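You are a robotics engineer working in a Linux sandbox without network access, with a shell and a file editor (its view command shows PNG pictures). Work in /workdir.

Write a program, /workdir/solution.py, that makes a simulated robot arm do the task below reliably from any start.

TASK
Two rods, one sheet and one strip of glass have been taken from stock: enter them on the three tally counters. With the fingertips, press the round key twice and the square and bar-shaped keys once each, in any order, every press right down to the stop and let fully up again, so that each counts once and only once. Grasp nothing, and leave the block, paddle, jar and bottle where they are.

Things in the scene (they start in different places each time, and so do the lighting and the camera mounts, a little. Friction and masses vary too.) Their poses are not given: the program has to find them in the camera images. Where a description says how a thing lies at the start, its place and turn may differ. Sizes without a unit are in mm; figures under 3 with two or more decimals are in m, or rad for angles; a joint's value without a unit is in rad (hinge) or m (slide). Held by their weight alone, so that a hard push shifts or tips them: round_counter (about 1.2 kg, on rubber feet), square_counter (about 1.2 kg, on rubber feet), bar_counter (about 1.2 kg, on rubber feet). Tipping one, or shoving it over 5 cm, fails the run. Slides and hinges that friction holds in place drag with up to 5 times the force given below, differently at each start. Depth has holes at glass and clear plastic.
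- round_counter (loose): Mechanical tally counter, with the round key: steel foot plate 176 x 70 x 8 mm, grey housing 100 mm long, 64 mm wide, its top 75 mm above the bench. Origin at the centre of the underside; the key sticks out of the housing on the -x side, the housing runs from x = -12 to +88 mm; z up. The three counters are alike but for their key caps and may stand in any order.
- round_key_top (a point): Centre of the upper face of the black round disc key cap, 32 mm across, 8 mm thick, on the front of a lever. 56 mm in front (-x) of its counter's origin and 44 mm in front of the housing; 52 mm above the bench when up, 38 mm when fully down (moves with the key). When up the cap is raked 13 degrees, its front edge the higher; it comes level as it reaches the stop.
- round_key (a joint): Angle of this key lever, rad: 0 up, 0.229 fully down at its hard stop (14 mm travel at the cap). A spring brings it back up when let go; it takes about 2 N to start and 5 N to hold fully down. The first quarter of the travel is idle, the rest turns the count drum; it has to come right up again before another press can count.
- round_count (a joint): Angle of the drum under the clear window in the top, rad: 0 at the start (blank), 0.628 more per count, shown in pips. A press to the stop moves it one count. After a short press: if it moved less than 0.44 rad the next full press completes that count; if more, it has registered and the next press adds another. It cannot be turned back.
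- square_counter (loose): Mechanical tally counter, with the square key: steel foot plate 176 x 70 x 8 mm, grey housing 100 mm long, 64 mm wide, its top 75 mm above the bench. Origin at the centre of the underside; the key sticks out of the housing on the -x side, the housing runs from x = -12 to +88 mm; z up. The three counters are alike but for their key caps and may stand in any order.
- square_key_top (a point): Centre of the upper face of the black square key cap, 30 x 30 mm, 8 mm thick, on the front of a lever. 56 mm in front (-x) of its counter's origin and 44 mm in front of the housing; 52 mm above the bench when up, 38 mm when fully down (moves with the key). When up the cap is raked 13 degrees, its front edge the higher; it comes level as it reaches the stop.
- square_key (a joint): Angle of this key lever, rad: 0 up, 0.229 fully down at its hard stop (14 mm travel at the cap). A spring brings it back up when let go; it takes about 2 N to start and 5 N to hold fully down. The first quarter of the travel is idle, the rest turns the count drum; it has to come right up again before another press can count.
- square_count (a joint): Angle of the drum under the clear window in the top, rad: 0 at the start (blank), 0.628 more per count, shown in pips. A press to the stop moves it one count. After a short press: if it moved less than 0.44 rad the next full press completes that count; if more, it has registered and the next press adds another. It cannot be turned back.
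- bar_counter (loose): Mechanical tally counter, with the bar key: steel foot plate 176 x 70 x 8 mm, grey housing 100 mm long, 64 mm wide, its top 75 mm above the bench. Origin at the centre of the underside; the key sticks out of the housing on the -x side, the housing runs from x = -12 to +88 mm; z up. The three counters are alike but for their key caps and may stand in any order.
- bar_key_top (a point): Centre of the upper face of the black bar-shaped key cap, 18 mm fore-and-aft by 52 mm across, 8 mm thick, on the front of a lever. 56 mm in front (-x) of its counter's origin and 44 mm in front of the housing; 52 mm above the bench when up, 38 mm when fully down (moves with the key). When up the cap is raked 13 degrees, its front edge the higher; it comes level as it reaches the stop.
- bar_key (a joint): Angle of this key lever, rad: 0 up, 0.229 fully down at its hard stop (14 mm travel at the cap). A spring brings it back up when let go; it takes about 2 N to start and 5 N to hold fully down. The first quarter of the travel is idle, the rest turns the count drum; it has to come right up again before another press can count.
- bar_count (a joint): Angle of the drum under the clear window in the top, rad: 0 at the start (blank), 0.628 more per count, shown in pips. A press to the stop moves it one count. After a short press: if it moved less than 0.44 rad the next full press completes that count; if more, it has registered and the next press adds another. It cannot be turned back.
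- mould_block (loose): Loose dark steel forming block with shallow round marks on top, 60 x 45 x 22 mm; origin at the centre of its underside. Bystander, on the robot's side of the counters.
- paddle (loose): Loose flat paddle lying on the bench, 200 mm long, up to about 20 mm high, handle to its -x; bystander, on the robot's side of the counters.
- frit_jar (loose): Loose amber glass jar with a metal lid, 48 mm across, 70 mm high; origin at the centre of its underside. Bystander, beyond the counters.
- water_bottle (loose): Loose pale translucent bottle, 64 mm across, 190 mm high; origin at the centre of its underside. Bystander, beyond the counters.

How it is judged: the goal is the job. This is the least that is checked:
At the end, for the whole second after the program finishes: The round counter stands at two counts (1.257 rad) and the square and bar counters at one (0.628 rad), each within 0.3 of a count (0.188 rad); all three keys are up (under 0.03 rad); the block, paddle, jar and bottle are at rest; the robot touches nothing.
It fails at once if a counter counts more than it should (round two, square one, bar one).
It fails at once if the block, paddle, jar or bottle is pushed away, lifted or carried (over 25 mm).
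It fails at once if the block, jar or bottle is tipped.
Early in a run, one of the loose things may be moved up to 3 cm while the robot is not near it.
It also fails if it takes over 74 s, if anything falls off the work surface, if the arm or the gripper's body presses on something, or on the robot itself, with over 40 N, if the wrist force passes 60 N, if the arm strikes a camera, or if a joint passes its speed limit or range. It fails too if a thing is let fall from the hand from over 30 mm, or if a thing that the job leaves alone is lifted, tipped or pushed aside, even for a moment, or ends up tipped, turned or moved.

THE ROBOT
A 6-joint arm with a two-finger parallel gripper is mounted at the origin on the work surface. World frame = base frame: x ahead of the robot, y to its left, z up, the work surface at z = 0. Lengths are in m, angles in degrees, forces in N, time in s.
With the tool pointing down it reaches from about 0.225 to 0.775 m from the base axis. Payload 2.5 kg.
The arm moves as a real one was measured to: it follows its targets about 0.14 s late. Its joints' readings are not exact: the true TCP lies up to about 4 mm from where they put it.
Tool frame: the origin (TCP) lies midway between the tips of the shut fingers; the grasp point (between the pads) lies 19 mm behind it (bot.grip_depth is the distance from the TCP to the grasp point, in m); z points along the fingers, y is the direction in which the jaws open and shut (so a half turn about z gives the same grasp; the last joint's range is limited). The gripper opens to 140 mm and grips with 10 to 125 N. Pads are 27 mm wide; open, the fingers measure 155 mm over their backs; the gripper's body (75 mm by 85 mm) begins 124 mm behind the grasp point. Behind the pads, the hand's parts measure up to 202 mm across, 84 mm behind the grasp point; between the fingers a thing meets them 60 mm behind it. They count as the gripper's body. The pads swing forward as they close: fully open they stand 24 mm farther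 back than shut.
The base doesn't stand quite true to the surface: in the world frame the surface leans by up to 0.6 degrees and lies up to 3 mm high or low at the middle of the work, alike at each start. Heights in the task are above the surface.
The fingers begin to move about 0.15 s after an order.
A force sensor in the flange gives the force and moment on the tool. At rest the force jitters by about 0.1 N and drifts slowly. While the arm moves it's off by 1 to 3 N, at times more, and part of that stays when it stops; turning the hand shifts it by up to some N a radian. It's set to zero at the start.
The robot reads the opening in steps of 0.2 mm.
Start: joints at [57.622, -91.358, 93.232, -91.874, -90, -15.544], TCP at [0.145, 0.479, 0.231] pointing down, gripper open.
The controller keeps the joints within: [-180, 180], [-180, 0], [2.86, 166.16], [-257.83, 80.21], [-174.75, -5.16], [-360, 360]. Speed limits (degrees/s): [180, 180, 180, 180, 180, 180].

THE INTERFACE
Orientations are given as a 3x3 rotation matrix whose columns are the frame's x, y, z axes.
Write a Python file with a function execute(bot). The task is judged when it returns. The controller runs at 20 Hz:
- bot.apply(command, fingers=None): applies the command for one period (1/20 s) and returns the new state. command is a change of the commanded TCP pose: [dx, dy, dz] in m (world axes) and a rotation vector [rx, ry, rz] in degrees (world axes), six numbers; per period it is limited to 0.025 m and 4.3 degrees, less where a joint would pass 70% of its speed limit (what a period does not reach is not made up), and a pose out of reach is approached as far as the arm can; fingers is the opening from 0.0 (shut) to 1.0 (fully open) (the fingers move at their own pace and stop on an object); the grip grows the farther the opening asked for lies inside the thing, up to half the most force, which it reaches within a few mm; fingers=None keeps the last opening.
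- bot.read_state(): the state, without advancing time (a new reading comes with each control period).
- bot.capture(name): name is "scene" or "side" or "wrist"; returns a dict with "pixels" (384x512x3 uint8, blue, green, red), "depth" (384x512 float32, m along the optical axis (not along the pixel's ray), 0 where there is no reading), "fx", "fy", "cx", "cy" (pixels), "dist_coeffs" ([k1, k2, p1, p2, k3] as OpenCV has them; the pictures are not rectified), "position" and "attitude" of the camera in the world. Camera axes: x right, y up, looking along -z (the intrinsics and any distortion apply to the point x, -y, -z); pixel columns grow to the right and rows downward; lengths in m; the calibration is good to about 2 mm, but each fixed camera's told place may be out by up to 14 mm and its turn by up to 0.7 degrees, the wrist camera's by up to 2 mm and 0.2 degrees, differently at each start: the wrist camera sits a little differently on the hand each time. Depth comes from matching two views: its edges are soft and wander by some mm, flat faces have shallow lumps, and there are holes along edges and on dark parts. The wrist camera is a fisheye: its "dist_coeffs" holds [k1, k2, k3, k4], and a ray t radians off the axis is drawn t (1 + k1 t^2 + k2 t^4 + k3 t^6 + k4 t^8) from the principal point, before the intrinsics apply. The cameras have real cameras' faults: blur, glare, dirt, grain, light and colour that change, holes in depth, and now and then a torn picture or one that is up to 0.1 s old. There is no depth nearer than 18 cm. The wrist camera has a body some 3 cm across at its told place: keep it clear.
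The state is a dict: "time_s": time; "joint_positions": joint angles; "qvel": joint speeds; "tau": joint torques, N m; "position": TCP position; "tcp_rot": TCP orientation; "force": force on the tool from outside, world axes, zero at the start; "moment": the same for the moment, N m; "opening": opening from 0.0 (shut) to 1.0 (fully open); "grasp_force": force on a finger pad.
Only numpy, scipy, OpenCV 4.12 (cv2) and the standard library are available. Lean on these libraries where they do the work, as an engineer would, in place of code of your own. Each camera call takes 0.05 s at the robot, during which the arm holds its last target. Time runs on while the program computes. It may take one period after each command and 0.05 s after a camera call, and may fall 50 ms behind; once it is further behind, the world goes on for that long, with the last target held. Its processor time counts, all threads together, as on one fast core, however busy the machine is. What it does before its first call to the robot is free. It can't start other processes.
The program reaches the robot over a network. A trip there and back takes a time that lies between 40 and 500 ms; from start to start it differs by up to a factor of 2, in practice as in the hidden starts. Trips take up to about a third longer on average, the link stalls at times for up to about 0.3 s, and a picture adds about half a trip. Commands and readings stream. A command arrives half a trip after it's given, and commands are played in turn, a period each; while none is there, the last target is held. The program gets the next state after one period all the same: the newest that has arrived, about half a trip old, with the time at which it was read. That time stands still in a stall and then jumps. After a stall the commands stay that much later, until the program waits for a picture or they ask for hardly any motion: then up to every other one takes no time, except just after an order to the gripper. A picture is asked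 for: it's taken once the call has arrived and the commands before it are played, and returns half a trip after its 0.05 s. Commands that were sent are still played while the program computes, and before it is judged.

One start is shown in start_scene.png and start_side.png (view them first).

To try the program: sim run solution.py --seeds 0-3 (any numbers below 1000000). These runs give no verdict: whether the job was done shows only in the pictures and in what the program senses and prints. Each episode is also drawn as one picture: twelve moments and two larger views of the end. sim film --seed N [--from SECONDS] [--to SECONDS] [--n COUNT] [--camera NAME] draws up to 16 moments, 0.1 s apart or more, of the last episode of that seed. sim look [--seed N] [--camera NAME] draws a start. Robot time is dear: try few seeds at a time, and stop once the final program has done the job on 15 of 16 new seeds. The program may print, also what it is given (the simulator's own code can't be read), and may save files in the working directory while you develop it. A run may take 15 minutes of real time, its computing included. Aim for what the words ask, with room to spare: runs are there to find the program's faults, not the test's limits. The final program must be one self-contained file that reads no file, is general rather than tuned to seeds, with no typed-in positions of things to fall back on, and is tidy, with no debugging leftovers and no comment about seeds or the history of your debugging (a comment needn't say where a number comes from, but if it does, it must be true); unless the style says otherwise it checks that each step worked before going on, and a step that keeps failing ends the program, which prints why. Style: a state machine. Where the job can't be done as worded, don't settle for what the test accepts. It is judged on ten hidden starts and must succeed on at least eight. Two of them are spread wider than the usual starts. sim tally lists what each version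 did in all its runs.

View /workdir/start_scene.png

View /workdir/start_side.png

```bash
cd /workdir; ls -la; sim --help; sim run --help; sim look --help; sim film --help; nproc; python3 -c "import matplotlib; print(matplotlib.__version__)"
```

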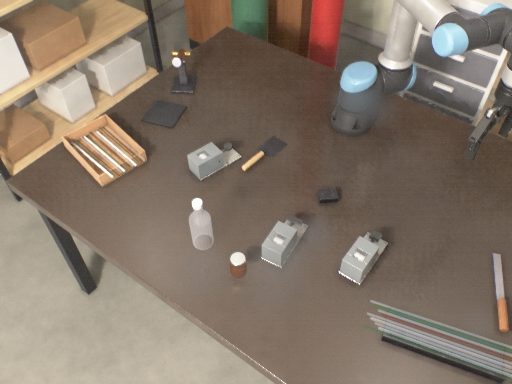

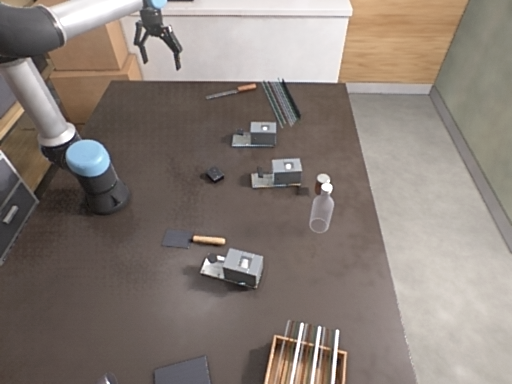

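```text
total 524
drwxr-xr-x  3 agent agent   4096 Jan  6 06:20 .
drwxr-xr-x 23 root  root    4096 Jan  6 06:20 ..
drwxr-xr-x  2 agent agent   4096 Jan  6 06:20 pics
-rw-r--r--  1 agent agent 281662 Jan  1  1970 start_scene.png
-rw-r--r--  1 agent agent 238353 Jan  1  1970 start_side.png
usage: sim [-h] {run,look,film,tally} ...

positional arguments:
  {run,look,film,tally}

options:
  -h, --help            show this help message and exit
usage: sim run [-h] [--seeds SEEDS] [--film] program

positional arguments:
  program

options:
  -h, --help     show this help message and exit
  --seeds SEEDS
  --film
usage: sim look [-h] [--seed SEED] [--camera CAMERA]

options:
  -h, --help       show this help message and exit
  --seed SEED
  --camera CAMERA
usage: sim film [-h] [--seed SEED] [--from START] [--to STOP] [--n N]
                [--camera CAMERA]

options:
  -h, --help       show this help message and exit
  --seed SEED
  --from START
  --to STOP
  --n N
  --camera CAMERA
4
Traceback (most recent call last):
  File "<string>", line 1, in <module>
    import matplotlib; print(matplotlib.__version__)
    ^^^^^^^^^^^^^^^^^
ModuleNotFoundError: No module named 'matplotlib'
```

```bash
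cd /workdir; for s in 1 2 3 4; do sim look --seed $s; done; sim look --seed 1 --camera wrist; ls -la pics; python3 -c "import cv2, scipy, numpy; print(cv2.__version__, scipy.__version__, numpy.__version__)"; sim tally
```

```text
picture: /workdir/pics/look_1.png
picture: /workdir/pics/look_2.png
picture: /workdir/pics/look_3.png
picture: /workdir/pics/look_4.png
picture: /workdir/pics/look_5.png
total 1104
drwxr-xr-x 2 agent agent   4096 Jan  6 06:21 .
drwxr-xr-x 3 agent agent   4096 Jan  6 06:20 ..
-rw-r--r-- 1 agent agent 230658 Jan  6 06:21 look_1.png
-rw-r--r-- 1 agent agent 205822 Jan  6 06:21 look_2.png
-rw-r--r-- 1 agent agent 222584 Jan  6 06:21 look_3.png
-rw-r--r-- 1 agent agent 205402 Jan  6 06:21 look_4.png
-rw-r--r-- 1 agent agent 242546 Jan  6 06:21 look_5.png
4.12.0 1.16.1 2.3.5
no runs yet
```

```bash
cd /workdir; python3 -c "
import cv2, numpy as np
im=[cv2.imread(f'pics/look_{i}.png') for i in range(1,6)]
print([i.shape for i in im])
im.append(im[0]*0)
cv2.imwrite('m.png',np.vstack([np.hstack(im[:3]),np.hstack(im[3:])]))"
```

View /workdir/m.png

```text
[(384, 512, 3), (384, 512, 3), (384, 512, 3), (384, 512, 3), (384, 512, 3)]
```

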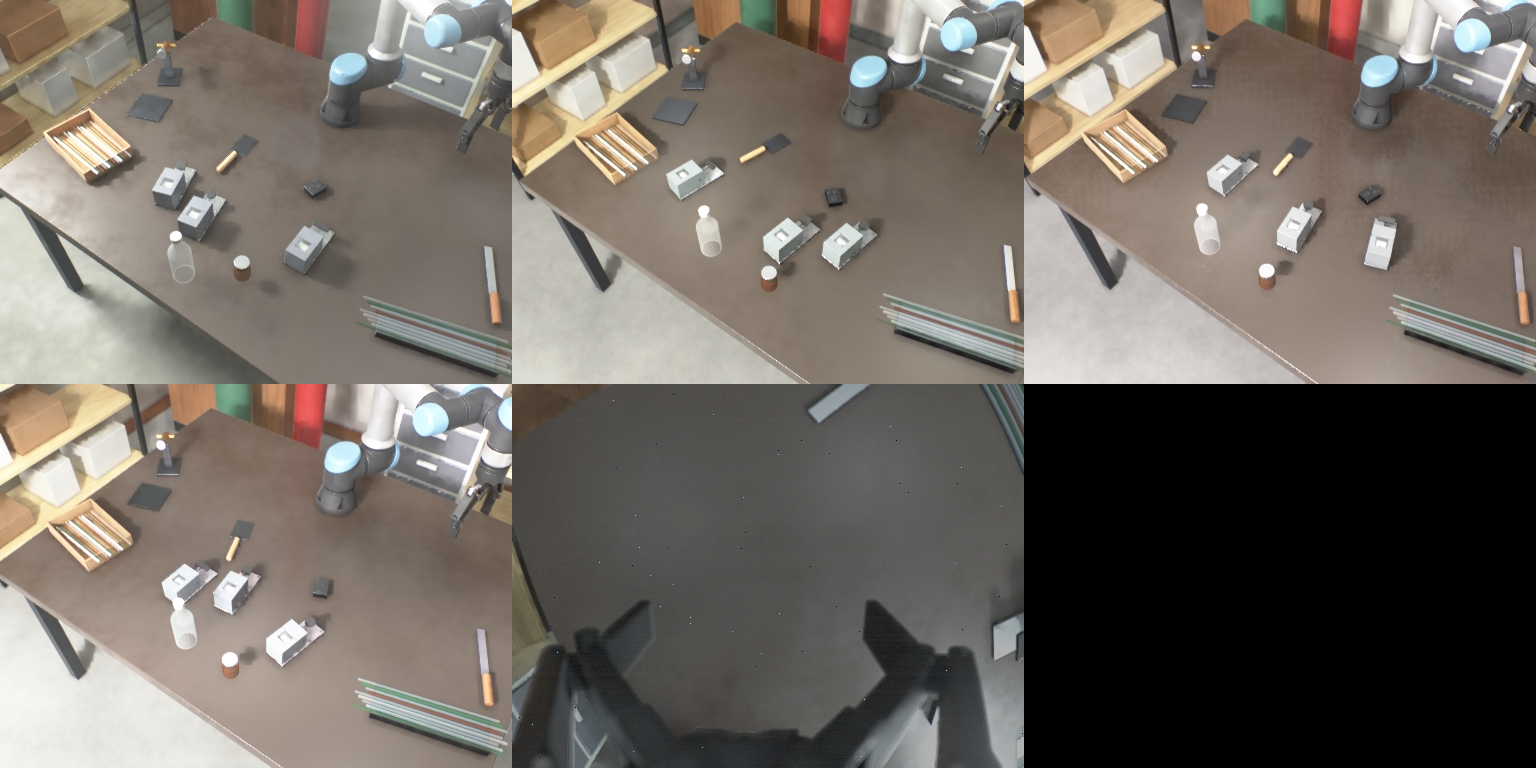

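```bash
cd /workdir; mkdir -p data; cat > probe.py <<'EOF'
import numpy as np, pickle, time
from scipy.spatial.transform import Rotation as Ro
def execute(bot):
    log=[]; 
    s=bot.read_state(); print(s, bot.grip_depth)
    def cap(n):
        c=bot.capture(n); c['name']=n; c['state']=bot.read_state(); log.append(c); return c
    for n in ('scene','side','wrist','scene','side'):
        c=cap(n); print(n,{k:v for k,v in c.items() if k not in('pixels','depth','state')}, c['state']['time_s'])
    P=np.array(s['position']); R=np.array(s['tcp_rot'])
    tr=[]
    def go(p,Rt,T,f=None):
        nonlocal P,R
        n=int(T*20); rv=Ro.from_matrix(Rt@R.T).as_rotvec(degrees=True); d=np.array(p)-P
        u=np.linspace(0,1,n+1); u=np.diff(3*u**2-2*u**3)
        for k in u:
            tr.append(bot.apply(np.r_[d*k,rv*k],f))
        P=np.array(p); R=Rt
        for _ in range(12): tr.append(bot.apply(np.zeros(6),f))
        print(tr[-1]['time_s'],tr[-1]['position'],p,tr[-1]['force'],tr[-1]['joint_positions'])
    a=np.degrees(np.arctan2(R[1,0],R[0,0])); print('yaw',a)
    c=log[2]; off=np.array(c['position'])-P; az=np.degrees(np.arctan2(off[1],off[0])); print('cam az',az, R.T@off, R.T@np.array(c['attitude']))
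    R0=Ro.from_euler('z',-az,degrees=True).as_matrix()@R
    go([0.42,0.2,0.25],R0,2,0.0); cap('wrist')
    go([0.42,0.0,0.25],R0,1.2); cap('wrist')
    go([0.42,-0.2,0.25],R0,1.2); cap('wrist')
    go([0.42,-0.2,0.14],R0,1.0); cap('wrist')
    go([0.42,0.0,0.14],R0,1.2); cap('wrist')
    go([0.42,0.2,0.14],R0,1.2); cap('wrist')
    pickle.dump((log,tr),open('/workdir/data/probe.pkl','wb'))
EOF
sim run probe.py --seeds 1
```

```text
seed 1: ran (14.06 s)
  peaks (forces smoothed over 0.04 s; joint_speed as a share of its limit): {'wrist_N': 0.89, 'joint_speed': 0.21}
  printed:
    {'time_s': 0.0, 'joint_positions': array([ 57.62213627, -91.35812043,  93.23169242, -91.87378245,
           -90.00021046, -15.5441158 ]), 'qvel': array([-0.00230452,  0.02423959, -0.02995455, -0.05011999,  0.10419619,
            0.05576483]), 'tau': array([ 7.65142665e-02, -2.23842694e+01, -2.36981470e+01, -2.65623766e+00,
            3.18758906e-02,  1.82658240e-02]), 'position': array([0.14479396, 0.47858454, 0.23119886]), 'tcp_rot': array([[ 2.89595620e-01,  9.57149088e-01,  5.06915318e-06],
           [ 9.57149088e-01, -2.89595620e-01,  1.13514648e-06],
           [ 2.55450898e-06,  4.52320189e-06, -1.00000000e+00]]), 'force': array([0., 0., 0.]), 'moment': array([0.0067245 , 0.00448274, 0.00253387]), 'grasp_force': 0.0, 'opening': 1.0004499999999998} 0.0188
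    scene {'fx': 493.3333333333333, 'fy': 493.3333333333333, 'cx': 255.5, 'cy': 191.5, 'dist_coeffs': array([0., 0., 0., 0., 0.]), 'position': array([1.31676831, 0.53931816, 1.21865408]), 'attitude': array([[-5.75029745e-01, -6.33090110e-01,  5.18206238e-01],
           [ 8.18132371e-01, -4.44611109e-01,  3.64664758e-01],
           [-4.65401293e-04,  6.33654381e-01,  7.73616125e-01]]), 'name': 'scene'} 0.1083
    side {'fx': 350.6773333333333, 'fy': 350.6773333333333, 'cx': 255.5, 'cy': 191.5, 'dist_coeffs': array([-0.05,  0.06,  0.  ,  0.  ,  0.  ]), 'position': array([ 0.57772059, -0.76116056,  0.93946599]), 'attitude': array([[ 0.99921204, -0.01424619,  0.03704514],
           [ 0.03459595,  0.77008268, -0.63700533],
           [-0.01945293,  0.637785  ,  0.76996875]]), 'name': 'side'} 0.2167
    wrist {'fx': 335.44000000000005, 'fy': 335.20000000000005, 'cx': 255.5, 'cy': 191.5, 'dist_coeffs': array([-0.012,  0.   ,  0.   ,  0.   ]), 'position': array([0.17203816, 0.55023248, 0.45414791]), 'attitude': array([[ 9.57228640e-01,  2.81918959e-01,  6.50771111e-02],
           [-2.89332557e-01,  9.32731398e-01,  2.15171586e-01],
           [-3.85152749e-05, -2.24797331e-01,  9.74405541e-01]]), 'name': 'wrist'} 0.3333
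    scene {'fx': 493.3333333333333, 'fy': 493.3333333333333, 'cx': 255.5, 'cy': 191.5, 'dist_coeffs': array([0., 0., 0., 0., 0.]), 'position': array([1.31676831, 0.53931816, 1.21865408]), 'attitude': array([[-5.75029745e-01, -6.33090110e-01,  5.18206238e-01],
           [ 8.18132371e-01, -4.44611109e-01,  3.64664758e-01],
           [-4.65401293e-04,  6.33654381e-01,  7.73616125e-01]]), 'name': 'scene'} 0.4583
    side {'fx': 350.6773333333333, 'fy': 350.6773333333333, 'cx': 255.5, 'cy': 191.5, 'dist_coeffs': array([-0.05,  0.06,  0.  ,  0.  ,  0.  ]), 'position': array([ 0.57772059, -0.76116056,  0.93946599]), 'attitude': array([[ 0.99921204, -0.01424619,  0.03704514],
           [ 0.03459595,  0.77008268, -0.63700533],
           [-0.01945293,  0.637785  ,  0.76996875]]), 'name': 'side'} 0.5667
    yaw 73.16625207191443
    cam az 69.18063844085125 [ 0.07646813  0.00532885 -0.22294883] [[ 2.74828500e-04  9.74404928e-01  2.24799823e-01]
     [ 9.99999961e-01 -2.77469456e-04 -1.98438094e-05]
     [ 4.30391787e-05  2.24799819e-01 -9.74404967e-01]]
    3.1667 [0.41999797 0.20000221 0.24999948] [0.42, 0.2, 0.25] [-4.80656214  0.38077585 -0.03479221] [  8.72225111 -96.27341077  95.04407252 -88.77087221 -90.00021046
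       4.73583995]
    5.1167 [4.19998219e-01 6.16269132e-06 2.50000317e-01] [0.42, 0.0, 0.25] [-3.68174648  0.54494136  0.48232735] [ -18.60439797 -102.72468636  100.34095275  -87.61647685  -90.00021046
      -22.59080913]
    7.0333 [ 0.41999702 -0.2000021   0.25000012] [0.42, -0.2, 0.25] [-3.54980404  0.72863908  0.02099785] [-42.2052171  -96.27409832  95.04476007 -88.77155976 -90.00021046
     -46.19094071]
    8.7583 [ 0.41999877 -0.20000368  0.14000605] [0.42, -0.2, 0.14] [-4.21691369  0.07063517  0.75254748] [ -42.2052171   -94.42596565  109.63868266 -105.21361502  -90.00021046
      -46.19094071]
    10.675 [4.19997506e-01 1.36282480e-06 1.39997624e-01] [0.42, 0.0, 0.14] [-3.88326819 -0.25462542  0.08539778] [ -18.60508552 -101.12132126  115.32059052 -104.19947972  -90.00021046
      -22.59218423]
    12.6167 [0.4199938  0.20000157 0.13999496] [0.42, 0.2, 0.14] [-3.9580322  -0.37174701  0.65619459] [   8.72225111  -94.4252781   109.63937021 -105.21361502  -90.00021046
        4.73583995]
seed 1 drawn, picture: /workdir/pics/film_1_1.png
1 run
```

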